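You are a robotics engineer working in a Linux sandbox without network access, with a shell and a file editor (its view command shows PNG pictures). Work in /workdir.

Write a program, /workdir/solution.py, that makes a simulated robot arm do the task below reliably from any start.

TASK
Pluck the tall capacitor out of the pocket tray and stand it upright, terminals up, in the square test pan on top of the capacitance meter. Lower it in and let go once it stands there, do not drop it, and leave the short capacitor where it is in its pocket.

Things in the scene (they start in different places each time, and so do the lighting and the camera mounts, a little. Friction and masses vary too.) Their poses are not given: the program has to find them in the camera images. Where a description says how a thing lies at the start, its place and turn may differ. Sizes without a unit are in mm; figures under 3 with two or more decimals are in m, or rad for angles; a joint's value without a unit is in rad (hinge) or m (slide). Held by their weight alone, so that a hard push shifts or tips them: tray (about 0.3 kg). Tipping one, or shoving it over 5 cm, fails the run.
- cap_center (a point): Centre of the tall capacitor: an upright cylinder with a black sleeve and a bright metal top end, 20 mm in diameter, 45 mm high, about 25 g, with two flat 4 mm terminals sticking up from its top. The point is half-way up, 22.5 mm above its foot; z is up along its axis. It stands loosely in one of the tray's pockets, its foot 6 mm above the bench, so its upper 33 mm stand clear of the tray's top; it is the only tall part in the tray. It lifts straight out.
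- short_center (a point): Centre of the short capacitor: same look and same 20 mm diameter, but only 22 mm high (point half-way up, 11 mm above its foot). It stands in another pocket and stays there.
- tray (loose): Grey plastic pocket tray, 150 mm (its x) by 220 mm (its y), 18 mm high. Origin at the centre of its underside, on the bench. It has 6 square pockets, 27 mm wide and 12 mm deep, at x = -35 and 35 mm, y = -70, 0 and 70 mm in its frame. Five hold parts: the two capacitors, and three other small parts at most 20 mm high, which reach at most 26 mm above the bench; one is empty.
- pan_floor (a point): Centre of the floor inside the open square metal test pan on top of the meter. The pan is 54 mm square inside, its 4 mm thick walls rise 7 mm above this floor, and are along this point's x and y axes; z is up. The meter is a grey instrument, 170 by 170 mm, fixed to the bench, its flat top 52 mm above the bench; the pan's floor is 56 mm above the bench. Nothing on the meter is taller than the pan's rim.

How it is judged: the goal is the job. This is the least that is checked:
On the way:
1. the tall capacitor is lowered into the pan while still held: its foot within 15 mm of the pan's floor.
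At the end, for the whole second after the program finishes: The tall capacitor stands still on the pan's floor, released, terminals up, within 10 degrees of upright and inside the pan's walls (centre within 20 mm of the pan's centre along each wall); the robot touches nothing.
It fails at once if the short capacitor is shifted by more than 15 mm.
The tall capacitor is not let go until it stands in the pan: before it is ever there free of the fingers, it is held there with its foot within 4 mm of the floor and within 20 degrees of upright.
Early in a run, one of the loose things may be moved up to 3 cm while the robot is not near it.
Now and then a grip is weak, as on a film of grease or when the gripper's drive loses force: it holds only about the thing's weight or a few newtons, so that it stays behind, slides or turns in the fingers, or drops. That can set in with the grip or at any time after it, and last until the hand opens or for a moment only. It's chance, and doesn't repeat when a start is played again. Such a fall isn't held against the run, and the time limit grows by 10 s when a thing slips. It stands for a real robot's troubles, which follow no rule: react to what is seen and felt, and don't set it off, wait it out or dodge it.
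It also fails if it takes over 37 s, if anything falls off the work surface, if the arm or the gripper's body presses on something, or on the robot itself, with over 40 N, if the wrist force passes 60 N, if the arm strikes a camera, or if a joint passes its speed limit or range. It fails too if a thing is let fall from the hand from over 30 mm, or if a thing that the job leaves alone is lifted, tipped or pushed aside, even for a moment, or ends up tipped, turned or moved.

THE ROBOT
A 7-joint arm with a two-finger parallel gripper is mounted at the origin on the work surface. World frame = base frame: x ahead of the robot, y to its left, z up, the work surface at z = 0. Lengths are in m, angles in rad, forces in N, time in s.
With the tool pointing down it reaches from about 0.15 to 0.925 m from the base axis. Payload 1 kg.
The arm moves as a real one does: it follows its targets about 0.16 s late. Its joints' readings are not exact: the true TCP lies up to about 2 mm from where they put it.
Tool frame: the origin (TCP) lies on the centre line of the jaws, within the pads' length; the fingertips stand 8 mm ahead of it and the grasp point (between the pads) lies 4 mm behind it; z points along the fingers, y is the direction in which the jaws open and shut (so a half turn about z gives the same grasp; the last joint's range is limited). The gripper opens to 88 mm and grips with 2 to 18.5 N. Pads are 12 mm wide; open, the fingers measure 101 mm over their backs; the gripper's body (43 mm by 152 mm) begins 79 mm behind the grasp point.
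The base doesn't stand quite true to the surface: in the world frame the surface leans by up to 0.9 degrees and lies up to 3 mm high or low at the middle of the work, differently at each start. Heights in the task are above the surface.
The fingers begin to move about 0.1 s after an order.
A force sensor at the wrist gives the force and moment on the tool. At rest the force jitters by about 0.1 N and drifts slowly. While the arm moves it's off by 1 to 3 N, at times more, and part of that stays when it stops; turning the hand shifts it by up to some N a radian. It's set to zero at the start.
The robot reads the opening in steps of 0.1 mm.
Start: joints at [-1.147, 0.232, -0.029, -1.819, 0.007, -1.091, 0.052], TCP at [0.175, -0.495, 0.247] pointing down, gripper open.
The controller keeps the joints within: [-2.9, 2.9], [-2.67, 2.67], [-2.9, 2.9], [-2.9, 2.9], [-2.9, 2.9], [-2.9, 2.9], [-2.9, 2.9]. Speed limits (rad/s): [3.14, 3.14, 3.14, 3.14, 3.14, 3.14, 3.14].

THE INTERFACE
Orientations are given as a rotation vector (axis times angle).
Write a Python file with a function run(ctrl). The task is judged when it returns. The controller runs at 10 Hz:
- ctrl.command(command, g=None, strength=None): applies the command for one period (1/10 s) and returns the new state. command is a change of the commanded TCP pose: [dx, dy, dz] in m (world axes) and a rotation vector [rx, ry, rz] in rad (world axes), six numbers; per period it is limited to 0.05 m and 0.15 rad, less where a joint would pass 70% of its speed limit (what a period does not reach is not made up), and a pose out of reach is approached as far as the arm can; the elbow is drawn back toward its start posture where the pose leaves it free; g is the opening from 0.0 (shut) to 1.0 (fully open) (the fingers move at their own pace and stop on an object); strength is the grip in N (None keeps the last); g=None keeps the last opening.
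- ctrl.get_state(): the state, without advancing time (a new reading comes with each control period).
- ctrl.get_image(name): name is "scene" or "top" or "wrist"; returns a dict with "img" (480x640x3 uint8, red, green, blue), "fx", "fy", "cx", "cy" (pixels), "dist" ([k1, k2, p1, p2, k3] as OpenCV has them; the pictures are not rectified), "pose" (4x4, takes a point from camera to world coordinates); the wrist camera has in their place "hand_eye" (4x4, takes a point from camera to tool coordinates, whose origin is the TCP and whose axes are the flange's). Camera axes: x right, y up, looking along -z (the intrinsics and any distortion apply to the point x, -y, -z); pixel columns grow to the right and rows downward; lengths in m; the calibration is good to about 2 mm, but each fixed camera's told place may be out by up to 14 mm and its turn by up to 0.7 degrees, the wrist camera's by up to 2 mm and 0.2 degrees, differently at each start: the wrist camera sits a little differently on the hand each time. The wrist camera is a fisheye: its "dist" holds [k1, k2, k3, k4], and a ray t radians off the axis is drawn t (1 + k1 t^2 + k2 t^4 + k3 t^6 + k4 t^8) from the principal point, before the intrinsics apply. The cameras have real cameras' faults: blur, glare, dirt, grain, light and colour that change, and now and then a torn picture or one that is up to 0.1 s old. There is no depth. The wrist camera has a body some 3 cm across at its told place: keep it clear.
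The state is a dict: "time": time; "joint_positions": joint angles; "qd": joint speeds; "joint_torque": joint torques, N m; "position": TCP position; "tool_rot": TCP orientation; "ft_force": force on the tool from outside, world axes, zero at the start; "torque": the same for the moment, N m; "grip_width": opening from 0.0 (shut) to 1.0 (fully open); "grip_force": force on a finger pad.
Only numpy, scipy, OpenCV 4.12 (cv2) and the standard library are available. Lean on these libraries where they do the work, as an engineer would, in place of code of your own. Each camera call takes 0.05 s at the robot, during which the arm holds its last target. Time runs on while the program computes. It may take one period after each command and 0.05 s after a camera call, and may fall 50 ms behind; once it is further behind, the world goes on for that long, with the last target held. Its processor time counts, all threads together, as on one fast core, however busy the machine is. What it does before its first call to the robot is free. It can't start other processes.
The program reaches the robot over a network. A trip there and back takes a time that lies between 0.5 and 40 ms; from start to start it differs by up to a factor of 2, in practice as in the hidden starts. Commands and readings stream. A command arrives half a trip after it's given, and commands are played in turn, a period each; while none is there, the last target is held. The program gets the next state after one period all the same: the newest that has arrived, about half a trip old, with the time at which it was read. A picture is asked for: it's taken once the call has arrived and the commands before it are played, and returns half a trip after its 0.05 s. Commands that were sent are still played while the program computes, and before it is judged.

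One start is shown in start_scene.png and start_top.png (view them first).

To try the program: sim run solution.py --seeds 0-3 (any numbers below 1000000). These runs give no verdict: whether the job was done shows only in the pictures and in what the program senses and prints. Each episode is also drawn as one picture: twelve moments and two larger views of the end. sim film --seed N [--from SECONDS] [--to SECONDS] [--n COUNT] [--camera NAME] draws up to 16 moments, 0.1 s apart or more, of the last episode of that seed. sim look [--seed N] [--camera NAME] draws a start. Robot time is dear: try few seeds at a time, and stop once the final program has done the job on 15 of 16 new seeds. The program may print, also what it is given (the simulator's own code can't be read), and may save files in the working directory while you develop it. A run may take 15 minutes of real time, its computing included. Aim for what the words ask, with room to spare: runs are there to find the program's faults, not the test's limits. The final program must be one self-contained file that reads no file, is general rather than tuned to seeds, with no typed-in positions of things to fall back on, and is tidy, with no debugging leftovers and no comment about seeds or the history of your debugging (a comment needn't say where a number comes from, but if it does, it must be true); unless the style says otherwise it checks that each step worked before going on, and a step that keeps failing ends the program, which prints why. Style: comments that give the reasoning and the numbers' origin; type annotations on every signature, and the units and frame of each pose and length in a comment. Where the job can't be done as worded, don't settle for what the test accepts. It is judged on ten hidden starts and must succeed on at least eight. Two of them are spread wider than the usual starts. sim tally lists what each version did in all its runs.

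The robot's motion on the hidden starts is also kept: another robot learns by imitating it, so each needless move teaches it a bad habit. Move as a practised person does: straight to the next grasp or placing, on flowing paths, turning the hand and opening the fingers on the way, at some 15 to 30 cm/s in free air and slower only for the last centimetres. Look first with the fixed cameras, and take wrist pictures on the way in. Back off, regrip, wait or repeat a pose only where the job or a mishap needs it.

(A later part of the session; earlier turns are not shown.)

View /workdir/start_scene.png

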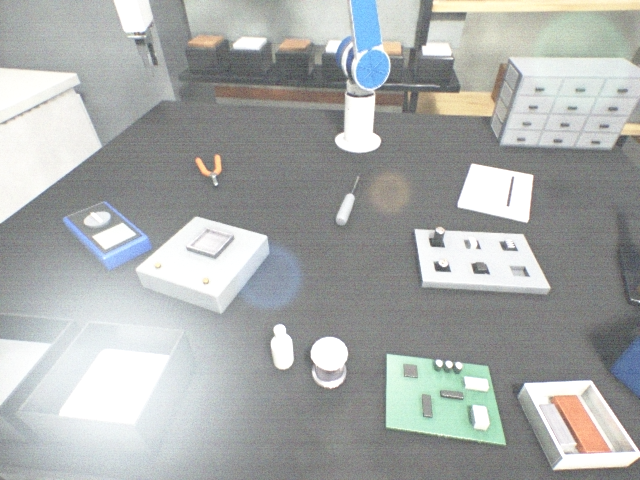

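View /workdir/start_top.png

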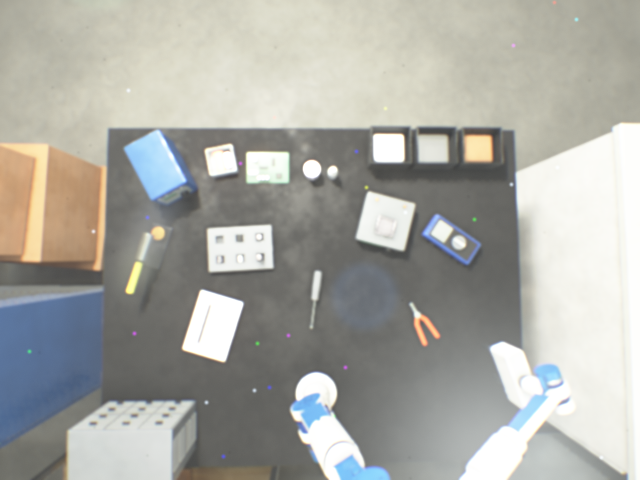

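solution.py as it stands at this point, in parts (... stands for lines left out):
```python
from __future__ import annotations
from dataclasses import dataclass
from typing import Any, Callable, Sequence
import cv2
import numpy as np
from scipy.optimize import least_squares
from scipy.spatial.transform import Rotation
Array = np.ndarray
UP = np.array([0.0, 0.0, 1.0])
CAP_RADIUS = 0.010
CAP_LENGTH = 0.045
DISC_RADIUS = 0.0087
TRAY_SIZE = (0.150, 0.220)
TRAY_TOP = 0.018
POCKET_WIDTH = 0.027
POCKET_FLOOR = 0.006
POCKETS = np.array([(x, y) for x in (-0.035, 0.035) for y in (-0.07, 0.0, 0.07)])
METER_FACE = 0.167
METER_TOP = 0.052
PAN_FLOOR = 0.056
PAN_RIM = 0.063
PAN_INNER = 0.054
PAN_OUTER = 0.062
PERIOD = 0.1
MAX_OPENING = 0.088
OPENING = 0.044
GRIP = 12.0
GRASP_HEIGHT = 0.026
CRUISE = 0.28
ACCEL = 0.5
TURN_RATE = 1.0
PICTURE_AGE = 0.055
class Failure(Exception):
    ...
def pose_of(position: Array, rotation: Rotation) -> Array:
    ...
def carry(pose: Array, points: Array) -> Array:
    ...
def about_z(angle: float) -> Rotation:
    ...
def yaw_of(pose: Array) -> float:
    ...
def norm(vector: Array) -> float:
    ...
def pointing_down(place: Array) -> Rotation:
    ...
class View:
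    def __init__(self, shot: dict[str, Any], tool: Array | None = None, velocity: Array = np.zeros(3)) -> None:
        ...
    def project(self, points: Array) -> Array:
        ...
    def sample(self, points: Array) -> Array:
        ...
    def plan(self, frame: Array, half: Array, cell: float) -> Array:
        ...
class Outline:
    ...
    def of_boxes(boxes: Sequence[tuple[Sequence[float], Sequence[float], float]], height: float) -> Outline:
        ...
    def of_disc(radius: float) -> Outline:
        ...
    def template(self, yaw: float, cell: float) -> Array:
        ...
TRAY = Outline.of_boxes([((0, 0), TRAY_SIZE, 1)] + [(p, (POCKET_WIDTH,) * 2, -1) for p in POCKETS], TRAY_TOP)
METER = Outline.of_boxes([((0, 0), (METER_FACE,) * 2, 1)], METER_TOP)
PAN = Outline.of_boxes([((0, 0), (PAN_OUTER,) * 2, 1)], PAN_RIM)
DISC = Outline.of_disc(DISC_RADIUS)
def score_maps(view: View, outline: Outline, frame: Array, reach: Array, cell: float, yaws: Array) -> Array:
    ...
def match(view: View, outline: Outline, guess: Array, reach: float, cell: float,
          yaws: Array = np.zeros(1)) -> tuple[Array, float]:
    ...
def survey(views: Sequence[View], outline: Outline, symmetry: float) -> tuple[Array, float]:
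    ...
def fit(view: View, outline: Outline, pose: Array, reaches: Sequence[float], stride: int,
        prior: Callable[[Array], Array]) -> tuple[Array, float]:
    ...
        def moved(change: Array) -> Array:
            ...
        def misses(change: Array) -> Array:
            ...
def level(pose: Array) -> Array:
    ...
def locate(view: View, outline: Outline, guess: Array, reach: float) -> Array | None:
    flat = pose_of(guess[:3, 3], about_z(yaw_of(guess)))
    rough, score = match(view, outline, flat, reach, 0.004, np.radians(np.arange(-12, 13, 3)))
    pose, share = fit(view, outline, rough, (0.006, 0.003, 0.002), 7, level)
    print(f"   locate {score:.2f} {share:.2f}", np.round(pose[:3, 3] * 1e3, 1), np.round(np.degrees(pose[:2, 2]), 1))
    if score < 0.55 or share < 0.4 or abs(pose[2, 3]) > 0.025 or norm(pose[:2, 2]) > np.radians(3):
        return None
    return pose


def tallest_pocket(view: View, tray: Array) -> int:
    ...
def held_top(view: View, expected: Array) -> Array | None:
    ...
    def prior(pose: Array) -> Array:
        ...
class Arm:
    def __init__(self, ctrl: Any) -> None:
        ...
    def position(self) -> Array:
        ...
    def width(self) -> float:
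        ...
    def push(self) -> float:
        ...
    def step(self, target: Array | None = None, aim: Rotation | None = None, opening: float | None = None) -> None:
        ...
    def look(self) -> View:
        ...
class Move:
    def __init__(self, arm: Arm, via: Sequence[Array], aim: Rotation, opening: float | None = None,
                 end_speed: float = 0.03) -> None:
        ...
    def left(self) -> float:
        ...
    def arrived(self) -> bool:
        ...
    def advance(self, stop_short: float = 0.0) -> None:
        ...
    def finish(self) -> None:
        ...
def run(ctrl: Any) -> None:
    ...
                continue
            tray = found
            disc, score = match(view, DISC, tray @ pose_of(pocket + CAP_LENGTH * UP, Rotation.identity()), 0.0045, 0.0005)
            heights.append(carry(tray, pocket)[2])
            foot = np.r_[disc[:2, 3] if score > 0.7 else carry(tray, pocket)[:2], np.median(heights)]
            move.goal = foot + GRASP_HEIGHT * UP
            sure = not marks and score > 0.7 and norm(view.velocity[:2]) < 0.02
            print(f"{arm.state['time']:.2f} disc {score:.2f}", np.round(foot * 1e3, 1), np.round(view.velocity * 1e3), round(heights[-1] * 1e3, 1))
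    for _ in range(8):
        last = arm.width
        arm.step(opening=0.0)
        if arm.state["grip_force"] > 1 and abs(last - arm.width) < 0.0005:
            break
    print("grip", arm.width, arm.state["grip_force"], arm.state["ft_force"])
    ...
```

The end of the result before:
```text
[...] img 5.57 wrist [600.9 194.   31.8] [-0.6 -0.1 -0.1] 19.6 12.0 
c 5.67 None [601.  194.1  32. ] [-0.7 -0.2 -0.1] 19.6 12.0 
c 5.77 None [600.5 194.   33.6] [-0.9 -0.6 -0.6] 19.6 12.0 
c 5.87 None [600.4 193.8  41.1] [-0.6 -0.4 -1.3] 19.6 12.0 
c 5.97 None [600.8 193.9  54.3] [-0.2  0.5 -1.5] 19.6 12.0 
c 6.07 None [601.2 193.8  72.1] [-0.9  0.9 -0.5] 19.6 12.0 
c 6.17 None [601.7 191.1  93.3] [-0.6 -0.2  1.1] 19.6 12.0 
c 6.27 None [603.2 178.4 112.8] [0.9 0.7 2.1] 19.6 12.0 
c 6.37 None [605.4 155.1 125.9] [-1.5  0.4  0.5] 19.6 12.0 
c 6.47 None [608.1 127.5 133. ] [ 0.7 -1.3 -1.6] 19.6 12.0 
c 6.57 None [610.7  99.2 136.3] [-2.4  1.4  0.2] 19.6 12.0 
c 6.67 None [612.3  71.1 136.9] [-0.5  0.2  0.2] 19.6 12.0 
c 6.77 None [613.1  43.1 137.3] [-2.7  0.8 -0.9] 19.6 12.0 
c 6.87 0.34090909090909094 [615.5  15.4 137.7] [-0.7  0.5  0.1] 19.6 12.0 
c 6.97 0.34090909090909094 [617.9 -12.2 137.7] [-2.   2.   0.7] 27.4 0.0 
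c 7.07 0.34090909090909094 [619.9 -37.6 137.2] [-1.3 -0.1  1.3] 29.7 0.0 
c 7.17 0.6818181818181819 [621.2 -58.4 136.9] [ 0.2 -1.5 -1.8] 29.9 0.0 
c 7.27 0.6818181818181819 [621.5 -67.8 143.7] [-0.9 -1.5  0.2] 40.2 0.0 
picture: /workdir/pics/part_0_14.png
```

```bash
cd /workdir; python3 - <<'E'
import pickle,cv2,numpy as np
L=pickle.load(open('data/r_1799220687631190097.pkl','rb'));I=[e[2]['img'] for e in L if e[0]=='img']
z=lambda im,x,y,h:cv2.resize(im[y-h:y+h,x-h:x+h],(480,480),interpolation=cv2.INTER_CUBIC)
g=lambda im:(255*(im/255.)**.45).astype(np.uint8)
d=np.clip(128+2*(I[-2].astype(int)-I[0]),0,255).astype(np.uint8)
top=np.hstack([z(g(I[-3]),355,228,60),z(I[-2],438,277,40),z(I[0],438,277,40)])
bot=np.hstack([d,cv2.resize(I[-1][100:370,180:540],(640,480)),np.zeros((480,160,3),np.uint8)])
cv2.imwrite('pics/m.png',np.vstack([top,bot])[:,:,::-1])
E
```

View /workdir/pics/m.png

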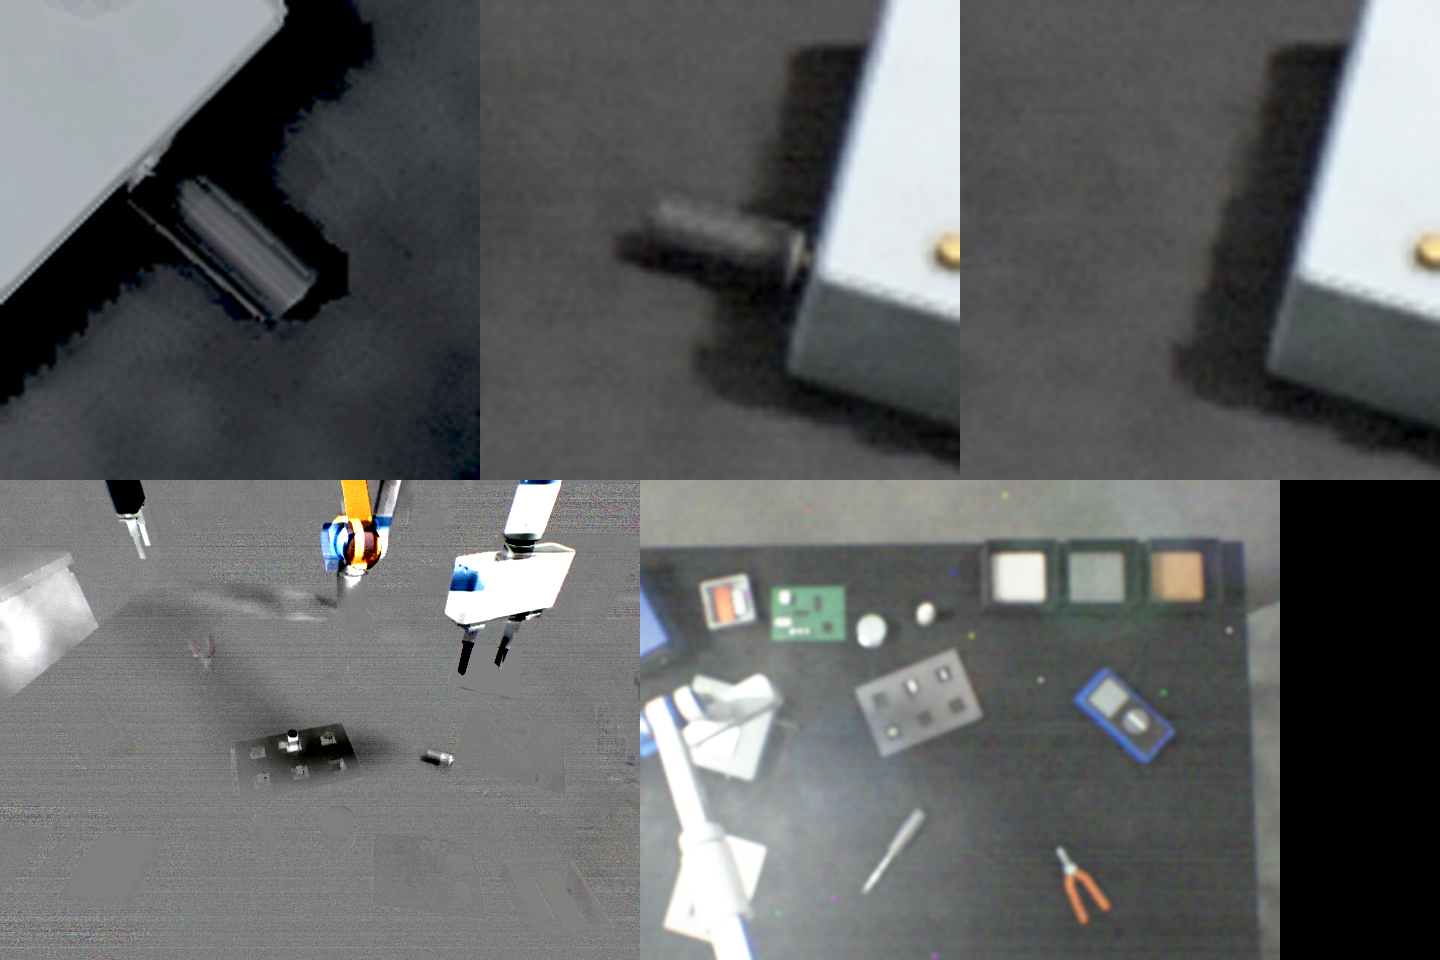

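```bash
cd /workdir; cat > solution.py <<'E'
"""Pluck the tall capacitor out of its tray and stand it in the meter's test pan.

The fixed cameras say roughly where the tray and the meter are, and which pocket holds the tall
capacitor. Wrist pictures taken on the way in correct the path while the arm moves. The capacitor
is lowered until the wrist feels the pan's floor, and only then let go. If it slips, it is looked
for and picked up again.

Units: lengths in m, angles in rad, forces in N, times in s; brightness in 8-bit grey levels.
A "pose" is a 4x4 matrix that takes points from a thing's own frame to the world frame (the robot's
base, z up), unless its comment names another frame. The frames of the tray and the meter lie on
the bench under their centres; the capacitor's lies in its top face, z out through the terminals.
An "aim" is the hand's (yaw, pitch): see `rotation_of`.
"""
from __future__ import annotations

from collections import deque
from dataclasses import dataclass
from typing import Any, Callable, Sequence

import cv2
import numpy as np
from scipy.optimize import least_squares
from scipy.spatial.transform import Rotation

Array = np.ndarray
UP = np.array([0.0, 0.0, 1.0])

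# Sizes from the task's description (m; heights above the bench, pockets in the tray's frame).
CAP_RADIUS, CAP_LENGTH = 0.010, 0.045
SHORT_TOP, PARTS_TOP = 0.028, 0.032  # the short capacitor's top face, and its terminals
TRAY_SIZE, TRAY_TOP = (0.150, 0.220), 0.018
POCKET_WIDTH, POCKET_FLOOR = 0.027, 0.006
POCKETS = np.array([(x, y, POCKET_FLOOR) for x in (-0.035, 0.035) for y in (-0.07, 0.0, 0.07)])
METER_WIDTH, METER_TOP = 0.170, 0.052
PAN_INNER, PAN_OUTER, PAN_FLOOR, PAN_RIM = 0.054, 0.062, 0.056, 0.063
MAX_OPENING = 0.088
PERIOD = 0.1  # s

# Measured in wrist pictures.
DISC_RADIUS = 0.0087  # m, the bright part of the capacitor's top, inside the sleeve's lip
METER_FACE = 0.167  # m, the meter's top inside its rounded edges
PICTURE_AGE = 0.055  # s from a picture's exposure to the reading that comes with it, unless stale

OPENING = 0.044  # m: 12 mm of room on each side, and the fingers stay far from the next pocket
GRIP = 12.0  # N: ample for 25 g, yet lets the part slide before the wrist is overloaded
GRASP_HEIGHT = 0.026  # m, TCP over the foot: above the centre of mass, fingertips 6 mm over the tray
CRUISE, ACCELERATION = 0.28, 0.5  # m/s, m/s^2
TURN_RATE = 1.1  # rad/s, inside the controller's 0.15 rad a period
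TOUCH, KNOCK = 2.5, 6.0  # N that count as contact when creeping, and when moving (error 1 to 3 N)
SLIDE_LIMIT = 0.004  # m of travel in the fingers that counts as a slip; the measure scatters by 1 mm
ATTEMPTS = 5


class Mishap(Exception):
    """A step went wrong in a way that another attempt may mend."""


class Failure(Exception):
    """The job cannot go on."""


# ------------------------------------------------------------------------------------ geometry

def norm(vector: Array) -> float:
    return float(np.linalg.norm(vector))


def at_most(vector: Array, length: float) -> Array:
    return vector * min(1.0, length / max(norm(vector), 1e-9))


def pose_of(position: Array, rotation: Rotation = Rotation.identity()) -> Array:
    pose = np.eye(4)
    pose[:3, :3], pose[:3, 3] = rotation.as_matrix(), position
    return pose


def out_of(pose: Array, points: Array) -> Array:
    """Points (..., 3) in the pose's own frame, taken to its parent frame."""
    return points @ pose[:3, :3].T + pose[:3, 3]


def into(pose: Array, points: Array) -> Array:
    """Points (..., 3) in the parent frame, taken to the pose's own frame."""
    return (points - pose[:3, 3]) @ pose[:3, :3]


def about_z(angle: float) -> Rotation:
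    return Rotation.from_rotvec(angle * UP)


def bearing(vector: Array) -> float:
    """Direction in the bench's plane. As the hand's yaw at a place, it leaves the last joint centred."""
    return float(np.arctan2(vector[1], vector[0]))


def rotation_of(aim: Array) -> Rotation:
    """Tool to world. At pitch 0 the fingers point down with the camera on the side of `yaw`;
    a positive pitch swings the fingertips toward that side. The jaws' axis stays level."""
    return Rotation.from_euler("ZXY", [aim[0], np.pi, aim[1]])


# -------------------------------------------------------------------------------------- vision

class View:
    """One picture and its camera. A wrist picture also has the tool's pose and velocity (world)."""

    def __init__(self, shot: dict[str, Any], tool: Array | None = None,
                 velocity: Array = np.zeros(3)) -> None:
        self.tool, self.velocity = tool, velocity
        self.lens = cv2 if tool is None else cv2.fisheye
        camera = shot["pose"] if tool is None else tool @ shot["hand_eye"]
        self.eye = camera[:3, 3]
        self.to_camera = (camera[:3, :3] * [1, -1, -1]).T  # world to OpenCV's camera axes
        self.matrix = np.array([[shot["fx"], 0, shot["cx"]], [0, shot["fy"], shot["cy"]], [0, 0, 1.0]])
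        self.dist = np.asarray(shot["dist"], float)
        grey = cv2.cvtColor(shot["img"], cv2.COLOR_RGB2GRAY).astype(np.float32)
        self.grey = cv2.GaussianBlur(grey, (0, 0), 0.8)

    def sample(self, points: Array) -> Array:
        """Brightness at world points (rows, columns, 3); NaN outside the picture."""
        rays = ((points - self.eye) @ self.to_camera.T).reshape(-1, 1, 3)
        pixels = self.lens.projectPoints(rays, np.zeros(3), np.zeros(3), self.matrix, self.dist)[0]
        pixels = pixels.reshape(*points.shape[:2], 2).astype(np.float32)
        return cv2.remap(self.grey, pixels, None, cv2.INTER_LINEAR, borderValue=np.nan)

    def plan(self, plane: Array, half: Array, cell: float) -> Array:
        """The xy plane of a pose drawn true to scale, `half` cells to each side; columns run along x."""
        axes = plane[:3, :2] * cell
        to_ray = self.to_camera @ np.column_stack([axes, plane[:3, 3] - axes @ half - self.eye])
        size = tuple(int(n) for n in 2 * half + 1)
        maps = self.lens.initUndistortRectifyMap(
            self.matrix, self.dist, np.eye(3), np.linalg.inv(to_ray), size, cv2.CV_32FC1)
        return cv2.remap(self.grey, *maps, cv2.INTER_LINEAR, borderMode=cv2.BORDER_REPLICATE)


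@dataclass
class Outline:
    """A thing's edges in a plane `height` above its origin: points (n, 3) within that plane and
    unit normals that point to the brighter side, both in the thing's frame."""

    points: Array
    normals: Array
    height: float

    @staticmethod
    def of_boxes(boxes: Sequence[tuple[Sequence[float], Sequence[float], int]], height: float) -> Outline:
        """Rectangles given as (centre, size, +1 if bright inside or -1 if dark), a point every mm."""
        points, normals = [], []
        for centre, size, sign in boxes:
            for across, along in ((0, 1), (1, 0)):
                spots = np.linspace(-0.5, 0.5, int(size[along] / 0.001))[2:-2] * size[along]
                for outward in (np.eye(3)[across], -np.eye(3)[across]):
                    middle = np.r_[centre, 0] + outward * size[across] / 2
                    points.append(middle + np.outer(spots, np.eye(3)[along]))
                    normals.append(np.tile(-sign * outward, (len(spots), 1)))
        return Outline(np.vstack(points), np.vstack(normals), height)

    @staticmethod
    def of_disc(radius: float) -> Outline:
        angles = np.linspace(0, 2 * np.pi, 180, endpoint=False)
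        outward = np.column_stack([np.cos(angles), np.sin(angles), np.zeros_like(angles)])
        return Outline(radius * outward, -outward, 0.0)

    def template(self, yaw: float, cell: float) -> Array:
        """The turned normals as a two-channel picture, scaled so that a perfect match scores 1."""
        turn = about_z(yaw).as_matrix()[:2]
        half = int(np.linalg.norm(self.points, axis=1).max() / cell) + 2
        columns, rows = (np.round(self.points @ turn.T / cell).astype(int) + half).T
        template = np.zeros((2 * half + 1, 2 * half + 1, 2), np.float32)
        np.add.at(template, (rows, columns), self.normals @ turn.T / len(rows))
        return template


# The pockets are part of the tray's outline: they tell it from the notepad, which is as large.
TRAY = Outline.of_boxes([((0, 0), TRAY_SIZE, 1), *((p[:2], (POCKET_WIDTH,) * 2, -1) for p in POCKETS)],
                        TRAY_TOP)
METER = Outline.of_boxes([((0, 0), (METER_FACE,) * 2, 1)], METER_TOP)
PAN = Outline.of_boxes([((0, 0), (PAN_OUTER,) * 2, 1)], PAN_RIM)
DISC = Outline.of_disc(DISC_RADIUS)


def score_maps(view: View, outline: Outline, guess: Array, half: Array, cell: float, yaws: Array) -> Array:
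    """How well the outline fits (-1 to 1) at each turn and shift (yaw, y, x) from a guessed pose."""
    templates = [outline.template(yaw, cell) for yaw in yaws]
    plan = view.plan(guess @ pose_of(outline.height * UP), half + len(templates[0]) // 2, cell)
    plan = cv2.GaussianBlur(plan, (0, 0), 0.8)
    slope = np.dstack([cv2.Sobel(plan, cv2.CV_32F, dx, 1 - dx, scale=1 / 8) for dx in (1, 0)])
    # Any edge well above the grain (2.5 levels a cell) counts alike, so light and glare matter little.
    slope /= np.sqrt((slope ** 2).sum(axis=2, keepdims=True) + 2.5 ** 2)
    return np.array([cv2.matchTemplate(slope, template, cv2.TM_CCORR) for template in templates])


def match(view: View, outline: Outline, guess: Array, reach: float, cell: float,
          yaws: Array = np.zeros(1)) -> tuple[Array, float]:
    """The best pose within `reach` of the guess, in the guess's xy plane, and its score."""
    half = np.full(2, round(reach / cell))
    scores = score_maps(view, outline, guess, half, cell, yaws)
    turn, row, column = np.unravel_index(scores.argmax(), scores.shape)
    shift = np.r_[([column, row] - half) * cell, 0]
    return guess @ pose_of(shift, about_z(yaws[turn])), float(scores.max())


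def fit(view: View, outline: Outline, pose: Array, reaches: Sequence[float], stride: int,
        prior: Callable[[Array], Array]) -> tuple[Array, float]:
    """Refine a pose in all six freedoms on every `stride`th edge point, looking for the edges within
    each of `reaches` in turn. `prior` adds misfits, in standard deviations, for unlikely poses.
    Also returns the share of the points that agree with the result."""
    points, normals = outline.points[::stride] + outline.height * UP, outline.normals[::stride]
    rows, share = np.arange(len(points)), 0.0
    for reach in reaches:
        offsets, spacing = np.linspace(-reach, reach, 21, retstep=True)
        profiles = view.sample(out_of(pose, points[:, None] + offsets[:, None] * normals[:, None]))
        rise = np.nan_to_num(profiles[:, 2:] - profiles[:, :-2])
        peak = rise[:, 1:-1].argmax(axis=1) + 1
        before, at, after = (rise[rows, peak + k] for k in (-1, 0, 1))
        seen = (at > 3) & (at >= before) & (at >= after)
        if seen.sum() < 10:
            return pose, 0.0
        vertex = 0.5 * (before - after) / np.minimum(before - 2 * at + after, -1e-6)  # of a parabola
        edges = out_of(pose, points + (offsets[peak + 1] + vertex * spacing)[:, None] * normals)[seen]

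        def moved(change: Array) -> Array:
            return pose @ pose_of(change[:3], Rotation.from_rotvec(change[3:]))

        def misfits(change: Array) -> Array:
            trial = moved(change)
            hits = at_height(into(trial, view.eye), into(trial, edges), outline.height)
            return np.r_[((hits - points[seen]) * normals[seen]).sum(axis=1) / (reach / 6), prior(trial)]

        best = least_squares(misfits, np.zeros(6), loss="cauchy", x_scale=[1, 1, 1, 10, 10, 10], max_nfev=8)
        pose, share = moved(best.x), (np.abs(best.fun[:seen.sum()]) < 2).sum() / len(points)
    return pose, float(share)


def at_height(eye: Array, points: Array, height: float) -> Array:
    """Where the lines of sight through points (..., 3) cross the plane z = height."""
    rays = points - eye
    return eye + rays * (height - eye[2]) / rays[..., 2:]


def survey(views: Sequence[View], outline: Outline, symmetry: float) -> Array | None:
    """Pose of a thing, to some 2 cm, from fixed cameras; it looks the same when turned by `symmetry`."""
    area, half, cell = pose_of(np.array([0.5, 0, 0])), np.array([70, 110]), 0.005  # the reach in front
    yaws = np.arange(-symmetry / 2, symmetry / 2 - 1e-6, np.radians(5))
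    # Each camera's told pose is off, so each one's peaks are widened by 2 cm before they are pooled.
    slack = np.ones((9, 9), np.uint8)
    scores = np.mean([[cv2.dilate(s, slack) for s in score_maps(view, outline, area, half, cell, yaws)]
                      for view in views], axis=0)
    print(f"   survey {scores.max():.2f}")  #DBG
    if scores.max() < 0.55:
        return None
    turn = scores.max(axis=(1, 2)).argmax()
    row, column = np.argwhere(scores[turn] == scores.max()).mean(axis=0)
    return area @ pose_of(np.r_[([column, row] - half) * cell, 0], about_z(yaws[turn]))


def locate(view: View, outline: Outline, guess: Array) -> Array | None:
    """Pose of the tray or the meter in a wrist picture; its known size gives the distance."""
    # The reach covers the survey's error and a 3 cm shove.
    rough, score = match(view, outline, guess, 0.072, 0.004, np.radians(np.arange(-15, 16, 3)))
    pose, share = fit(view, outline, rough, (0.006, 0.003, 0.002), 7, lambda p: p[:2, 2] / 0.01)
    print(f"   locate {score:.2f} {share:.2f}", np.round(pose[:3, 3] * 1e3, 1), np.round(np.degrees(pose[:2, 2]), 1))  #DBG
    # A torn picture or a wrong match shows as a poor fit, or as one that does not lie on the bench.
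    on_bench = abs(pose[2, 3]) < 0.025 and norm(pose[:2, 2]) < np.radians(4)
    return pose if score > 0.5 and share > 0.4 and on_bench else None


def sleeve_shade(view: View, foot: Array) -> float:
    """Brightness that most of the upper sleeve of a tall capacitor standing at `foot` stays under."""
    toward = (view.eye - foot) * [1, 1, 0]
    toward /= norm(toward)
    sleeve = [[foot + 0.9 * CAP_RADIUS * toward + aside * np.cross(UP, toward) + height * UP
               for aside in (-0.004, 0, 0.004)] for height in np.linspace(0.016, 0.040, 9)]
    return float(np.percentile(view.sample(np.array(sleeve)), 80))


def watch_grip(view: View, grip: Array) -> tuple[Array, float] | None:
    """The held capacitor's pose in the tool frame and how far it seems to have slid out since it
    was at `grip`, or None if its top is not seen."""
    guesses = [view.tool @ grip @ pose_of(-slide * UP) for slide in np.arange(-0.014, 0.022, 0.007)]
    top, score = max((match(view, DISC, guess, 0.005, 0.0005) for guess in guesses), key=lambda m: m[1])
    if score < 0.55:
        print(f"   held none {score:.2f}")  #DBG
        return None
    # The line of sight to the top is exact, its distance is not: cross it with the old axis.
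    eye, seen = into(view.tool @ grip, np.array([view.eye, top[:3, 3]]))
    slid = -(eye[2] + (seen[2] - eye[2]) * eye[0] / (eye[0] - seen[0]))
    # A turn looks like a slide to that measure; the top's shape tells, if all its rim is clear.
    # The pads keep the axis square to the jaws' direction.
    top, share = fit(view, DISC, top, (0.002, 0.001), 3, lambda p: view.tool[:3, 1] @ p[:3, [0, 2]] / 0.02)
    fitted = np.linalg.inv(view.tool) @ top
    turned = share > 0.85 and norm(fitted[:3, 2] - grip[:3, 2]) > np.radians(7)
    print(f"   held {score:.2f} {share:.2f} slid {slid*1e3:.1f}", np.round(fitted[:3, 3] * 1e3, 1), np.round(np.degrees(np.arcsin(fitted[:2, 2])), 1))  #DBG
    return (fitted if turned else grip @ pose_of(-slid * UP)), float(slid)


class Estimate:
    """A fixed world point, pooled from wrist pictures (a Kalman filter without motion).

    A stale picture puts the point off along the hand's motion only. Weighting each picture so,
    those from the level flight fix the height and those from the descent fix x and y."""

    def __init__(self, guess: Array) -> None:
        self.point, self.covariance = guess, np.eye(3) * 0.05 ** 2

    @property
    def doubt(self) -> float:
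        """Standard deviation in the bench's plane."""
        return float(np.sqrt(np.linalg.eigvalsh(self.covariance[:2, :2])[-1]))

    def add(self, point: Array, view: View) -> None:
        drift = 0.05 * view.velocity  # half the greatest age of a stale picture
        noise = np.diag([0.001, 0.001, 0.002]) ** 2 + np.outer(drift, drift)
        surprise = point - self.point
        if surprise @ np.linalg.solve(self.covariance + noise, surprise) > 6 ** 2:
            self.covariance = np.eye(3) * 0.05 ** 2  # it has been moved, or was mistaken: start afresh
        gain = self.covariance @ np.linalg.inv(self.covariance + noise)
        self.point, self.covariance = self.point + gain @ surprise, (np.eye(3) - gain) @ self.covariance


# -------------------------------------------------------------------------------------- motion

class Arm:
    """The controller, with a record of the TCP position (world) and the aim last commanded."""

    def __init__(self, ctrl: Any) -> None:
        self.ctrl, self.state = ctrl, ctrl.get_state()
        self.target, self.speed = self.position, 0.0
        self.rotation = Rotation.from_rotvec(self.state["tool_rot"])
        self.aim = np.array([bearing(self.rotation.apply([1, 0, 0])), 0.0])
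        self.lifts = deque([0.0], maxlen=7)  # the latest upward forces on the tool

    @property
    def position(self) -> Array:
        return np.array(self.state["position"])

    @property
    def tool(self) -> Array:
        return pose_of(self.position, Rotation.from_rotvec(self.state["tool_rot"]))

    @property
    def width(self) -> float:
        return self.state["grip_width"] * MAX_OPENING

    @property
    def holds(self) -> bool:
        """Whether the fingers stand a capacitor's diameter apart."""
        return abs(self.width - 2 * CAP_RADIUS) < 0.004

    @property
    def grips_firmly(self) -> bool:
        return self.holds and self.state["grip_force"] > GRIP / 2

    @property
    def push(self) -> float:
        """Upward force on the tool above its recent level, which leaves out the sensor's drift."""
        return float(self.lifts[-1] - np.median(self.lifts))

    def step(self, target: Array | None = None, aim: Array | None = None, opening: float | None = None) -> None:
        """Command one period; what is not given is held."""
        target = self.target if target is None else target
        self.aim = self.aim if aim is None else aim
        rotation = rotation_of(self.aim)
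        change = np.r_[target - self.target, (rotation * self.rotation.inv()).as_rotvec()]
        share = None if opening is None else opening / MAX_OPENING
        self.state = self.ctrl.command(change, g=share, strength=GRIP)
        self.target, self.rotation, self.speed = target, rotation, norm(change[:3]) / PERIOD
        self.lifts.append(self.state["ft_force"][2])

    def settle(self, opening: float | None = None) -> None:
        """Let the arm catch up with its target, so that even a stale picture is true."""
        for _ in range(8):
            last = self.position
            self.step(opening=opening)
            if norm(self.position - last) < 0.0007:
                return

    def close(self) -> None:
        for _ in range(5):
            self.step(opening=0.0)
            if self.grips_firmly:
                return

    def open(self) -> None:
        for _ in range(10):
            self.step(opening=OPENING)
            if self.width > 2 * CAP_RADIUS + 0.006:
                return
        raise Failure("the fingers do not open")

    def look(self) -> View:
        """A wrist picture, with the tool's pose taken back to the moment of exposure."""
        start, before = self.state["time"], self.tool
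        shot = self.ctrl.get_image("wrist")
        self.state = self.ctrl.get_state()
        span, after = max(self.state["time"] - start, PICTURE_AGE), self.tool
        back = np.linalg.inv(after) @ before
        share = PICTURE_AGE / span
        tool = after @ pose_of(share * back[:3, 3], Rotation.from_matrix(back[:3, :3]) ** share)
        return View(shot, tool, (after - before)[:3, 3] / span)


class Move:
    """A flowing move from the present target through world points, its corners rounded.

    It is played a period at a time, so that the caller can look and feel on the way and change
    `goal` and `aim`. The hand turns only between an upright first and an upright last leg."""

    def __init__(self, arm: Arm, via: Sequence[Array], aim: Array, opening: float | None = None,
                 end_speed: float = 0.03) -> None:
        self.arm, self.opening, self.end_speed = arm, opening, end_speed
        corners, u = [arm.target, *via], np.linspace(0, 1, 20)[:, None]
        path = [corners[0]]
        for a, b, c in zip(corners, corners[1:], corners[2:]):
            enter, leave = b + at_most((a - b) / 2, 0.12), b + at_most((c - b) / 2, 0.12)
            path.extend((1 - u) ** 2 * enter + 2 * u * (1 - u) * b + u ** 2 * leave)
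        self.path = np.array([*path, corners[-1]])
        self.along = np.r_[0, np.cumsum(np.linalg.norm(np.diff(self.path, axis=0), axis=1))]
        self.done, self.speed = 0.0, arm.speed
        self.goal, self.correction = self.path[-1], np.zeros(3)
        self.first_aim, self.aim = arm.aim, aim
        rise, fall = (abs(b[2] - a[2]) * (len(via) > 1 and norm((b - a)[:2]) < 1e-6)
                      for a, b in (corners[:2], corners[-2:]))
        self.turning = (rise / 2, max(self.along[-1] - 0.7 * fall, rise / 2 + 1e-3))

    @property
    def left(self) -> float:
        """Length of the path still to go."""
        return float(self.along[-1] - self.done)

    @property
    def arrived(self) -> bool:
        return self.left < 1e-6 and norm(self.arm.target - self.goal) < 5e-4 and np.allclose(self.arm.aim, self.aim)

    def advance(self, stop_short: float = 0.0) -> None:
        """Play one period, but stay `stop_short` before the end of the path."""
        # Slowing in step with the distance left spends only the last 7 cm under 15 cm/s.
        limits = [self.speed + ACCELERATION * PERIOD, CRUISE, self.end_speed + 1.7 * self.left,
                  max(self.left - stop_short, 0) / PERIOD]
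        start, end = self.turning
        if self.done < end:  # an eased turn peaks at 1.5 times its mean rate
            turn_speed = TURN_RATE * (end - start) / max(1.5 * norm(self.aim - self.first_aim), 1e-6)
            limits.append(max(turn_speed, (start - self.done) / PERIOD))
        self.speed = min(limits)
        self.done += self.speed * PERIOD
        # A changed goal is eased in over a few periods, at no more than 10 cm/s.
        self.correction = self.correction + at_most(0.45 * (self.goal - self.path[-1] - self.correction), 0.01)
        point = np.array([np.interp(self.done, self.along, axis) for axis in self.path.T])
        u = np.interp(self.done, self.turning, (0, 1)) if self.left > 1e-6 else 1.0
        aim = self.first_aim + (self.aim - self.first_aim) * u * u * (3 - 2 * u)
        aim = self.arm.aim + at_most(aim - self.arm.aim, 1.1 * TURN_RATE * PERIOD)
        self.arm.step(point + self.correction, aim, self.opening)

    def finish(self) -> None:
        while not self.arrived:
            self.advance()


# ------------------------------------------------------------------------------------- the job

class Job:
    """The steps of the task, and what is known about the scene so far."""

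    def __init__(self, ctrl: Any) -> None:
        self.ctrl, self.arm = ctrl, Arm(ctrl)
        self.scene, top = View(ctrl.get_image("scene")), View(ctrl.get_image("top"))
        tray, meter = survey((self.scene, top), TRAY, np.pi), survey((self.scene, top), METER, np.pi / 2)
        if tray is None or meter is None:
            raise Mishap("the fixed cameras do not show the tray and the meter")
        self.tray = self.surveyed_tray = tray  # poses
        self.meter = self.surveyed_meter = meter
        # From the side, only the tall capacitor hides the grey tray behind its pocket with black.
        seen, _ = match(self.scene, TRAY, tray, 0.03, 0.002, np.radians(np.arange(-4, 5)))
        self.pockets = sorted(POCKETS, key=lambda p: sleeve_shade(self.scene, out_of(seen, p)))
        print("   shades", [round(sleeve_shade(self.scene, out_of(seen, p))) for p in self.pockets])  #DBG
        self.pan, self.pan_score = PAN_FLOOR * UP, 0.0  # the floor's centre in the meter's frame
        self.floor = Estimate(out_of(meter, self.pan))  # the same in the world
        self.grip: Array | None = None  # the capacitor's pose in the tool frame, while it is held
        self.last_seen: Array | None = None  # world point near which it is, once it has been taken

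    def do(self) -> None:
        for _ in range(ATTEMPTS):
            try:
                if self.last_seen is None:
                    self.pick_from_tray()
                elif self.grip is None:
                    self.pick_again()
                self.carry_to_pan()
                self.let_go_in_pan()
                return
            except Mishap as mishap:
                print(f"{self.arm.state['time']:.1f} s: {mishap}")
        raise Failure(f"{ATTEMPTS} attempts went wrong")

    # Picking

    def pick_from_tray(self) -> None:
        """Fly to the likeliest pocket and come down on the capacitor, correcting by wrist pictures."""
        arm, pocket = self.arm, self.pockets[0]
        foot = Estimate(out_of(self.surveyed_tray, pocket))
        goal = foot.point + GRASP_HEIGHT * UP
        # At 0.19 m the wrist camera has the whole tray in sight. On a second attempt the hand is low.
        via = [np.r_[goal[:2], 0.19], goal]
        if arm.target[2] < 0.15:
            via.insert(0, np.r_[arm.target[:2], 0.15])
        move = Move(arm, via, np.array([bearing(goal), 0.0]), OPENING)
        marks = deque([0.24, 0.16, 0.075, *[0.046] * 5])  # path left at each picture; the last are spares
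        sure, tray_seen = False, False
        while not move.arrived:
            # Until the capacitor is confirmed, the fingertips stay 14 mm above its terminals.
            move.advance(0.0 if sure else 0.045)
            self.feel_for_knock(move)
            if sure or move.left > marks[0]:
                continue
            marks.popleft()
            view = arm.look()
            tray = locate(view, TRAY, self.surveyed_tray)
            if tray is not None:
                self.tray, tray_seen = tray, True
                # It has 3.5 mm of play. Seen this slantwise, the short one's top falls outside that.
                top, score = match(view, DISC, tray @ pose_of(pocket + CAP_LENGTH * UP), 0.0045, 0.0005)
                if score > 0.75:
                    foot.add(out_of(top, -CAP_LENGTH * UP), view)
                move.goal = (foot.point if foot.doubt < 0.03 else out_of(tray, pocket)) + GRASP_HEIGHT * UP
                sure = score > 0.75 and move.left < 0.08 and foot.doubt < 0.002
                print(f"{arm.state['time']:.2f} disc {score:.2f}", np.round(out_of(top, -CAP_LENGTH * UP) * 1e3, 1), np.round(foot.point * 1e3, 1), np.round(view.velocity * 1e3), round(foot.doubt * 1e3, 1))  #DBG
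            if not sure and not marks:
                if not tray_seen:
                    raise Failure("the wrist camera does not find the tray")
                self.pockets.append(self.pockets.pop(0))
                raise Mishap("the tall capacitor is not in this pocket")
        self.grasp(pose_of(foot.point + CAP_LENGTH * UP))

    def feel_for_knock(self, move: Move) -> None:
        """Back off if the open fingers land on something in the last centimetres."""
        if move.left < 0.04 and self.arm.push > KNOCK:
            self.arm.step(self.arm.position + 0.005 * UP)
            Move(self.arm, [self.arm.target + 0.04 * UP], self.arm.aim).finish()
            raise Mishap("the fingers met something")

    def grasp(self, cap: Array) -> None:
        """Close on the capacitor, whose pose is `cap`, and check by feel and sight that it is held."""
        arm = self.arm
        self.last_seen = cap[:3, 3]
        arm.close()
        if arm.holds and not arm.grips_firmly:
            print("the grip is weak: gripping afresh")
            arm.open()
            arm.close()
        if not arm.holds:
            arm.open()
            raise Mishap("the fingers did not close on the capacitor")
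        # Closing centres it between the pads, so only its place and lean in the tool's xz plane count.
        top, axis = into(arm.tool, cap[:3, 3]), cap[:3, 2] @ arm.tool[:3, :3]
        self.grip = pose_of(top * [1, 0, 1], Rotation.from_euler("YX", [np.arctan2(-axis[0], -axis[2]), np.pi]))
        seen = watch_grip(arm.look(), self.grip)
        if seen is not None:
            self.grip = self.grip @ pose_of(-seen[1] * UP)

    def pick_again(self) -> None:
        raise Failure("todo")

    # Carrying and placing

    def hand_over(self, spot: Array, yaw: float) -> tuple[Array, Array]:
        """TCP position and aim that hold the capacitor upright with its foot at a world point."""
        aim = np.array([yaw, np.arctan2(self.grip[0, 2], -self.grip[2, 2])])
        return spot - rotation_of(aim).apply(out_of(self.grip, -CAP_LENGTH * UP)), aim

    def foot(self) -> Array:
        """The held capacitor's foot in the world."""
        return out_of(self.arm.tool @ self.grip, -CAP_LENGTH * UP)

    def check_hold(self) -> None:
        if not self.arm.holds:
            self.last_seen, self.grip = self.foot(), None
            raise Mishap("the capacitor slipped out of the fingers")

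    def has_slid(self, view: View) -> bool:
        """Look at the held capacitor, and take note if it has moved in the fingers."""
        seen = watch_grip(view, self.grip)
        if seen is None or abs(seen[1]) < SLIDE_LIMIT:
            return False
        print(f"the capacitor moved {1000 * seen[1]:.0f} mm in the fingers")
        self.grip = seen[0]
        return True

    def see_pan(self, view: View) -> None:
        """Find the meter and the pan on it. The pan's place on the meter is kept from its clearest
        picture, as the capacitor hides part of it in the end."""
        meter = locate(view, METER, self.surveyed_meter)
        if meter is None:
            return
        self.meter = meter
        # Within this reach the template cannot touch the meter's own edges and take them for the rim.
        pan, score = match(view, PAN, meter, 0.044, 0.001)
        if score > max(self.pan_score, 0.65):
            self.pan, self.pan_score = into(meter, out_of(pan, PAN_FLOOR * UP)), score
        if self.pan_score:
            self.floor.add(out_of(meter, self.pan), view)
        print(f"{self.arm.state['time']:.2f} pan {score:.2f}", np.round(self.pan * 1e3), np.round(out_of(meter, self.pan) * 1e3, 1), np.round(self.floor.point * 1e3, 1), round(self.floor.doubt * 1e3, 1))  #DBG

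    def carry_to_pan(self) -> None:
        """Lift straight out, arch over and come down until the foot is 4 mm above the pan's floor."""
        arm, gap, origin = self.arm, 0.004 * UP, self.foot()
        yaw = bearing(self.floor.point)
        goal, aim = self.hand_over(self.floor.point + gap, yaw)
        # The foot clears the rim by 45 mm: enough even if the capacitor slides to the fingertips.
        high = goal[2] + 0.048
        move = Move(arm, [np.r_[arm.target[:2], high], np.r_[goal[:2], high], goal], aim, end_speed=0.02)
        marks = deque([move.left - 0.025, 0.15, 0.09, 0.04, *[0.026] * 5])  # path left at each picture
        sure = False
        while not move.arrived:
            move.advance(0.0 if sure else 0.025)
            self.check_hold()
            lifting = norm((arm.target - move.path[0])[:2]) < 0.002 and move.left > 0.1
            slipping = not arm.grips_firmly
            if not sure and move.left <= marks[0]:
                marks.popleft()
                view = arm.look()
                slipping |= self.has_slid(view)
                if move.left < 0.16:
                    self.see_pan(view)
                move.goal, move.aim = self.hand_over(self.floor.point + gap, yaw)
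                sure = move.left < 0.045 and self.floor.doubt < 0.004
                if not sure and not marks:
                    raise Failure("the wrist camera does not find the pan")
            if slipping and lifting:
                self.put_back(origin)
            if move.left < 0.04 and arm.push > KNOCK:  # it hangs lower than was seen
                return

    def put_back(self, origin: Array) -> None:
        """A grip that fails at the start of the lift will not last: stand the capacitor back with its
        foot at `origin` (world) rather than lose it on the way."""
        arm = self.arm
        arm.step(arm.position)
        arm.settle()
        self.check_hold()
        self.has_slid(arm.look())
        drop = max(self.foot()[2] - origin[2] - 0.003, 0.0)
        move = Move(arm, [np.r_[arm.target[:2], arm.target[2] - drop]], arm.aim, end_speed=0.02)
        while not move.arrived and arm.push < KNOCK:
            move.advance()
            self.check_hold()
        self.touch_down()
        self.last_seen, self.grip = self.foot(), None
        arm.open()
        raise Mishap("the grip was slipping, so the capacitor was put back")

    def touch_down(self) -> None:
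        """Creep down at 15 mm/s until the capacitor stands. A firm grip passes the floor's push on to
        the wrist; a weak one lets the capacitor ride up in the fingers, which the camera sees."""
        arm = self.arm
        for step in range(14):
            if arm.push > TOUCH:
                arm.step(np.r_[arm.target[:2], arm.position[2] - 0.0005])  # take back the target's lead
                print("   touch", round(arm.push, 1), round((self.foot()[2] - self.floor.point[2]) * 1e3, 1))  #DBG
                if arm.push > TOUCH:
                    return
            if step >= 7 and step % 2:  # by now it should have landed
                seen = watch_grip(arm.look(), self.grip)
                if seen is not None and seen[1] < -0.002:
                    self.grip = seen[0]
                    arm.step(np.r_[arm.target[:2], arm.position[2]])
                    return
            arm.step(arm.target - 0.0015 * UP)
            self.check_hold()
        raise Mishap("no floor was felt under the capacitor")

    def let_go_in_pan(self) -> None:
        arm = self.arm
        self.touch_down()
        if self.foot()[2] - self.floor.point[2] > 0.005:
            self.has_slid(arm.look())
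            if self.foot()[2] - self.floor.point[2] > 0.005:
                raise Mishap("the capacitor met something above the pan's floor")
        self.last_seen, self.grip = self.foot(), None
        arm.open()
        Move(arm, [arm.target + 0.055 * UP], arm.aim, end_speed=0.05).finish()
        standing = self.meter @ pose_of(into(self.meter, self.floor.point) + CAP_LENGTH * UP)
        for _ in range(3):
            top, score = match(arm.look(), DISC, standing, PAN_INNER / 2 - CAP_RADIUS, 0.0005)
            print(f"   end {score:.2f}", np.round(into(standing, top[:3, 3]) * 1e3, 1))  #DBG
            if score > 0.65:
                print(f"The capacitor stands in the pan, {1000 * norm((top - standing)[:3, 3]):.0f} mm from its centre.")
                return
            arm.step()
        raise Mishap("the capacitor is not seen standing in the pan")


def run(ctrl: Any) -> None:
    cv2.setNumThreads(1)  # the time of all threads is charged, so more of them gain nothing
    try:
        Job(ctrl).do()
    except (Mishap, Failure) as reason:
        print(f"Stopped: {reason}.")
E
cat solution.py dev/rec_tail.py > dev/run.py; sim run dev/run.py --seeds 16-21 | grep -v drawn
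```

```text
seed 16: ran (10.33 s, 0.38 s of it while the program computed)
  peaks (forces smoothed over 0.04 s; joint_speed as a share of its limit): {'wrist_N': 6.61, 'joint_speed': 0.14}
  printed:
       survey 0.84
       survey 0.98
       shades [84, 181, 187, 196, 212, 248]
       locate 0.87 0.72 [ 457.2 -112.     5.5] [-0.1  0.8]
    2.24 disc 0.98 [ 490.8 -104.1   11.4] [ 491.1 -103.8   11.3] [171. 214. -35.] 13.2
       locate 0.84 0.69 [ 457.7 -109.9    4.1] [0.8 1.1]
    2.61 disc 0.99 [ 491.  -102.4    9.5] [ 489.6 -105.    11.2] [ 142.  180. -107.] 6.1
       locate 0.75 0.58 [ 456.6 -111.4    4.9] [0.9 0.1]
    2.97 disc 0.99 [ 490.  -102.6   10.4] [ 490.5 -103.2   10.7] [  21.   39. -198.] 1.2
       held 0.62 0.40 slid 4.5 [-8.6  0.3  0.4] [14.7  0.3]
       held 0.67 0.58 slid 0.4 [  0.5   0.1 -15.5] [-4.4 -0.1]
       held 0.99 1.00 slid -3.0 [  1.7   0.1 -18.5] [ 0.3 -3.1]
       locate 0.73 0.64 [563.  256.5   2.2] [-2.1  0. ]
    5.75 pan 0.97 [-18.  13.  56.] [540.3 264.7  57.4] [540.1 264.   57.4] 13.5
       held 0.99 0.97 slid -3.0 [  1.6   0.2 -18.3] [ 0.2 -3.5]
       locate 0.89 0.70 [563.1 250.3   3.7] [-1.9  0. ]
    6.11 pan 0.99 [-19.   0.  56.] [542.6 246.5  59. ] [540.5 263.9  57.9] 4.0
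       held 0.99 0.93 slid -3.0 [  0.7   0.2 -16.8] [ 1.5 -1.8]
       locate 0.88 0.85 [5.618e+02 2.568e+02 3.000e-01] [0.5 0.1]
    6.47 pan 0.92 [-19.   0.  56.] [543.8 252.9  56.5] [541.5 258.   57. ] 3.0
       touch 6.5 -3.4
       end 0.97 [ 1. -0. -0.]
    The capacitor stands in the pan, 1 mm from its centre.
    data/r_1799221122071596534.pkl
seed 17: ran (10.97 s, 0.39 s of it while the program computed)
  peaks (forces smoothed over 0.04 s; joint_speed as a share of its limit): {'wrist_N': 8.49, 'joint_speed': 0.15}
  printed:
       survey 0.84
       survey 0.98
       shades [77, 205, 212, 253, 255, 255]
       locate 0.84 0.59 [617.5 194.5   3.1] [-0.2 -0.8]
    3.17 disc 0.98 [660.4 130.1   8.3] [659.8 129.2   8.4] [170. 221. -20.] 13.5
       locate 0.87 0.69 [613.6 181.5   6.8] [-0.   0.1]
    3.52 disc 0.99 [655.1 115.1  13. ] [657.7 122.4  10. ] [183. 227. -79.] 8.1
       locate 0.84 0.58 [613.4 182.9   3.9] [ 0.4 -0.3]
    3.99 disc 0.99 [655.1 116.6   9.2] [654.1 117.1  11.1] [  28.   16. -178.] 1.1
       held 0.94 0.92 slid 3.7 [  1.3  -0.  -14.9] [-0.1  1.1]
       held 0.93 0.90 slid 0.8 [  1.3  -0.  -15. ] [0.  0.8]
       held 0.99 1.00 slid -0.5 [  2.1  -0.1 -16.6] [-0.2  0.7]
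       locate 0.95 0.54 [ 521.4 -120.3   -2.3] [-0.5  1. ]
    6.47 pan 0.93 [-20.  -2.  56.] [ 501.1 -122.5   53.6] [ 501.7 -121.5   53.5] 13.5
       held 0.96 0.92 slid 0.0 [  1.8  -0.1 -16. ] [0.2 3.9]
       locate 0.86 0.82 [ 520.3 -120.5    1.4] [-0.8 -0.8]
    6.74 pan 0.99 [-20.  -0.  56.] [ 499.6 -122.5   57.1] [ 501.6 -120.7   55.4] 7.2
       held 0.87 0.85 slid 0.8 [  1.4  -0.  -14.4] [5.1 1.3]
       locate 0.96 0.94 [ 5.202e+02 -1.210e+02  5.000e-01] [-0.  -1.1]
    7.20 pan 0.70 [-20.  -0.  56.] [ 500.3 -123.2   56.5] [ 500.1 -123.1   55.7] 3.9
       touch 8.4 -1.7
       end 0.96 [ 2.  -0.5 -0. ]
    The capacitor stands in the pan, 2 mm from its centre.
    data/r_1799221122851819687.pkl
seed 18: ran (10.17 s, 0.31 s of it while the program computed)
  peaks (forces smoothed over 0.04 s; joint_speed as a share of its limit): {'wrist_N': 8.4, 'joint_speed': 0.13}
  printed:
       survey 0.85
       survey 0.98
       shades [65, 153, 153, 161, 178, 221]
       locate 0.90 0.74 [ 4.871e+02 -3.053e+02  2.000e-01] [-2.1  0.2]
    1.68 disc 0.95 [ 465.9 -281.     5.3] [ 466.8 -280.3    5.2] [216. 170. -45.] 13.3
       locate 0.88 0.63 [ 494.4 -298.6   -2.9] [-1.3  0.4]
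    2.04 disc 0.98 [ 471.8 -275.1    2.4] [ 470.4 -276.7    3.9] [ 183.  121. -114.] 5.5
       locate 0.88 0.55 [ 486.5 -305.3    1.1] [-0.5 -0.4]
    2.50 disc 0.99 [ 464.1 -280.3    7.1] [ 464.7 -280.5    6.2] [  20.   21. -190.] 1.1
       held 0.99 1.00 slid -0.8 [ -1.9   1.  -15.2] [ 0.7 -0.4]
       held 0.99 1.00 slid -0.1 [ -3.1   1.  -13.4] [ 3.6 -0.3]
       held 0.99 0.95 slid 0.0 [ -0.    0.9 -18.4] [ 0.7 -2.6]
       locate 0.80 0.72 [601.5 167.8   7. ] [-4.1  0. ]
       held 0.99 0.97 slid -0.0 [ -2.5   0.8 -14.4] [2.6 0.9]
       locate 0.91 0.84 [600.2 168.1   5.3] [-0.8  0.1]
    6.05 pan 0.99 [-20.  -0.  56.] [579.4 167.3  61. ] [579.6 167.9  61. ] 10.1
       held 0.99 1.00 slid 0.8 [ -1.9   0.7 -15.2] [0.1 1.3]
       locate 0.95 0.87 [600.  169.7   3.6] [-0.4 -0.5]
    6.41 pan 0.80 [-20.  -0.  56.] [579.6 168.3  59.5] [579.7 168.   60.3] 2.2
       touch 7.8 -1.0
       end 0.98 [2. 0. 0.]
    The capacitor stands in the pan, 2 mm from its centre.
    data/r_1799221122810903068.pkl
seed 19: ran (10.45 s, 0.39 s of it while the program computed)
  peaks (forces smoothed over 0.04 s; joint_speed as a share of its limit): {'wrist_N': 7.4, 'joint_speed': 0.14}
  printed:
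       survey 0.81
       survey 0.99
       shades [68, 129, 176, 233, 241, 242]
       locate 0.84 0.61 [ 609.  -265.8   -0.9] [-1.3 -0.1]
    2.16 disc 0.99 [ 575.4 -259.8    4.4] [ 575.8 -259.6    4.3] [236. 145. -38.] 13.4
       locate 0.86 0.61 [ 623.7 -256.6   -9.1] [-0.4  0.2]
    2.52 disc 0.99 [ 589.5 -251.9   -3.3] [ 581.5 -255.9    3. ] [ 196.   95. -143.] 4.5
       locate 0.83 0.59 [ 608.2 -265.4   -1.3] [ 0.2 -0.8]
    2.88 disc 0.99 [ 574.4 -258.9    4.9] [ 575.  -259.2    5.5] [  50.   21. -190.] 1.3
       held 0.82 0.67 slid 2.9 [ -0.5   0.3 -15.5] [ 0.2 -0.1]
       held 0.73 0.60 slid 0.5 [ -1.2  -0.6 -13.7] [-3.7  0. ]
       held 0.99 0.92 slid 1.6 [  0.3  -0.6 -14. ] [ 0.3 -3.3]
       locate 0.98 0.86 [529.3 223.    2.1] [-0.9 -0.3]
    6.17 pan 0.99 [-20.   0.  56.] [508.5 222.3  57.7] [508.4 222.9  57.7] 13.4
       held 0.98 0.90 slid 1.6 [ -0.7  -0.6 -12.1] [ 0.8 -3.2]
       locate 0.87 0.82 [527.9 224.4   0.6] [-0.5 -0.3]
    6.53 pan 0.99 [-20.  -1.  56.] [507.5 222.6  56.4] [508.6 220.   57.1] 5.6
       held 0.94 0.75 slid 1.6 [ -1.   -0.6 -11.5] [-0.2 -0.8]
       locate 0.93 0.89 [5.271e+02 2.255e+02 4.000e-01] [-0.1 -0.4]
    6.89 pan 0.91 [-20.  -1.  56.] [507.  223.7  56.4] [507.8 222.4  57. ] 3.1
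       touch 7.4 1.4
       end 0.98 [ 0.5  0.5 -0. ]
    The capacitor stands in the pan, 1 mm from its centre.
    data/r_1799221123528301841.pkl
seed 20: ran (10.57 s, 0.33 s of it while the program computed)
  peaks (forces smoothed over 0.04 s; joint_speed as a share of its limit): {'wrist_N': 5.93, 'joint_speed': 0.15}
  printed:
       survey 0.81
       survey 0.94
       shades [20, 135, 148, 175, 202, 216]
       locate 0.83 0.66 [ 492.  -336.1    5.1] [-0.5  0.7]
    1.59 disc 0.99 [ 497.3 -414.8   12.1] [ 497.1 -414.8   12.1] [266.  61. -53.] 13.2
       locate 0.76 0.66 [ 491.5 -336.5    5.6] [0.1 0.2]
    1.95 disc 0.99 [ 496.9 -414.6   11.9] [ 496.4 -414.8   12.2] [ 230.   67. -136.] 5.7
       locate 0.70 0.55 [ 492.2 -335.5    3.4] [ 0.3 -0.4]
    2.32 disc 0.99 [ 497.2 -413.4    8.9] [ 496.9 -414.4   12. ] [  31.   12. -189.] 1.1
       held 0.91 0.92 slid 4.1 [  0.1   0.7 -15.1] [-1.  -1.6]
       held 0.89 0.95 slid -0.8 [ -0.4   0.6 -14.4] [-0.3 -1.2]
       held 1.00 0.98 slid -0.8 [  1.    0.6 -17.1] [ 1.1 -3.8]
       locate 0.81 0.70 [489.7 205.4   1.8] [-3.2 -0.4]
    5.99 pan 0.97 [-18.   1.  56.] [469.  200.9  56.7] [469.1 200.8  56.7] 13.4
       held 1.00 1.00 slid -0.8 [  0.6   0.5 -16.4] [-0.1 -2.4]
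       locate 0.90 0.82 [487.1 209.3  -0.6] [-0.6  0.3]
    6.36 pan 0.99 [-20.   0.  56.] [467.3 203.8  55.2] [468.9 198.7  56. ] 5.5
       held 1.00 1.00 slid -0.8 [ -0.5   0.6 -14.6] [ 1.2 -1.9]
       locate 0.92 0.88 [486.4 212.2  -2.5] [0.1 0.4]
    6.72 pan 0.95 [-20.   0.  56.] [467.3 206.8  53.6] [468.1 202.6  55.7] 3.3
       touch 6.0 -3.8
       end 0.94 [3. 0. 0.]
    The capacitor stands in the pan, 3 mm from its centre.
    data/r_1799221144767664409.pkl
seed 21: ran (10.44 s, 0.38 s of it while the program computed)
  peaks (forces smoothed over 0.04 s; joint_speed as a share of its limit): {'wrist_N': 9.06, 'joint_speed': 0.14}
  printed:
       survey 0.82
       survey 0.97
       shades [59, 63, 91, 102, 118, 183]
       locate 0.72 0.58 [610.9  86.7  -1.7] [-0.2 -0.1]
    2.76 disc 0.99 [557.   31.1   4.1] [557.   31.2   4.1] [162. 224. -26.] 13.4
       locate 0.79 0.62 [ 6.099e+02  8.370e+01 -2.000e-01] [0.2 0.1]
    3.12 disc 0.99 [554.7  27.6   6.1] [556.5  30.2   4.4] [ 148.  194. -113.] 5.9
       locate 0.83 0.62 [609.7  83.5   0. ] [1.1 0.4]
    3.48 disc 0.99 [554.6  27.5   7.5] [555.   28.2   5.1] [  39.   45. -193.] 1.3
       held 0.97 1.00 slid -0.0 [ -0.3   0.5 -16.7] [ 2.4 -0.3]
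       held 0.96 0.97 slid -0.0 [ -0.5   0.5 -16.3] [ 2.7 -0.3]
       held 0.98 0.95 slid -0.8 [  0.6   0.4 -18.3] [ 2.1 -0.5]
       locate 0.87 0.78 [ 585.4 -206.1    2.9] [0.1 0.8]
    5.86 pan 0.97 [-20.  -1.  56.] [ 565.8 -201.5   58.8] [ 565.9 -201.8   58.8] 13.6
       held 0.98 0.98 slid -0.8 [  0.6   0.3 -18.3] [2.4 0.1]
       locate 0.89 0.84 [ 585.9 -204.8    2.8] [0.2 0.4]
    6.12 pan 0.98 [-20.   0.  56.] [ 566.7 -199.7   58.9] [ 566.  -202.3   58.8] 3.6
       held 0.97 0.98 slid -0.8 [  0.5   0.3 -18.1] [ 3.2 -0. ]
       locate 0.93 0.91 [ 585.3 -206.7    2.3] [ 1.2 -0. ]
    6.58 pan 0.87 [-20.   0.  56.] [ 567.  -202.    58.7] [ 566.4 -201.8   58.8] 2.6
       touch 9.3 -2.5
       end 0.94 [ 1.5 -1.5 -0. ]
    The capacitor stands in the pan, 2 mm from its centre.
    data/r_1799221143992135163.pkl
6 run
```

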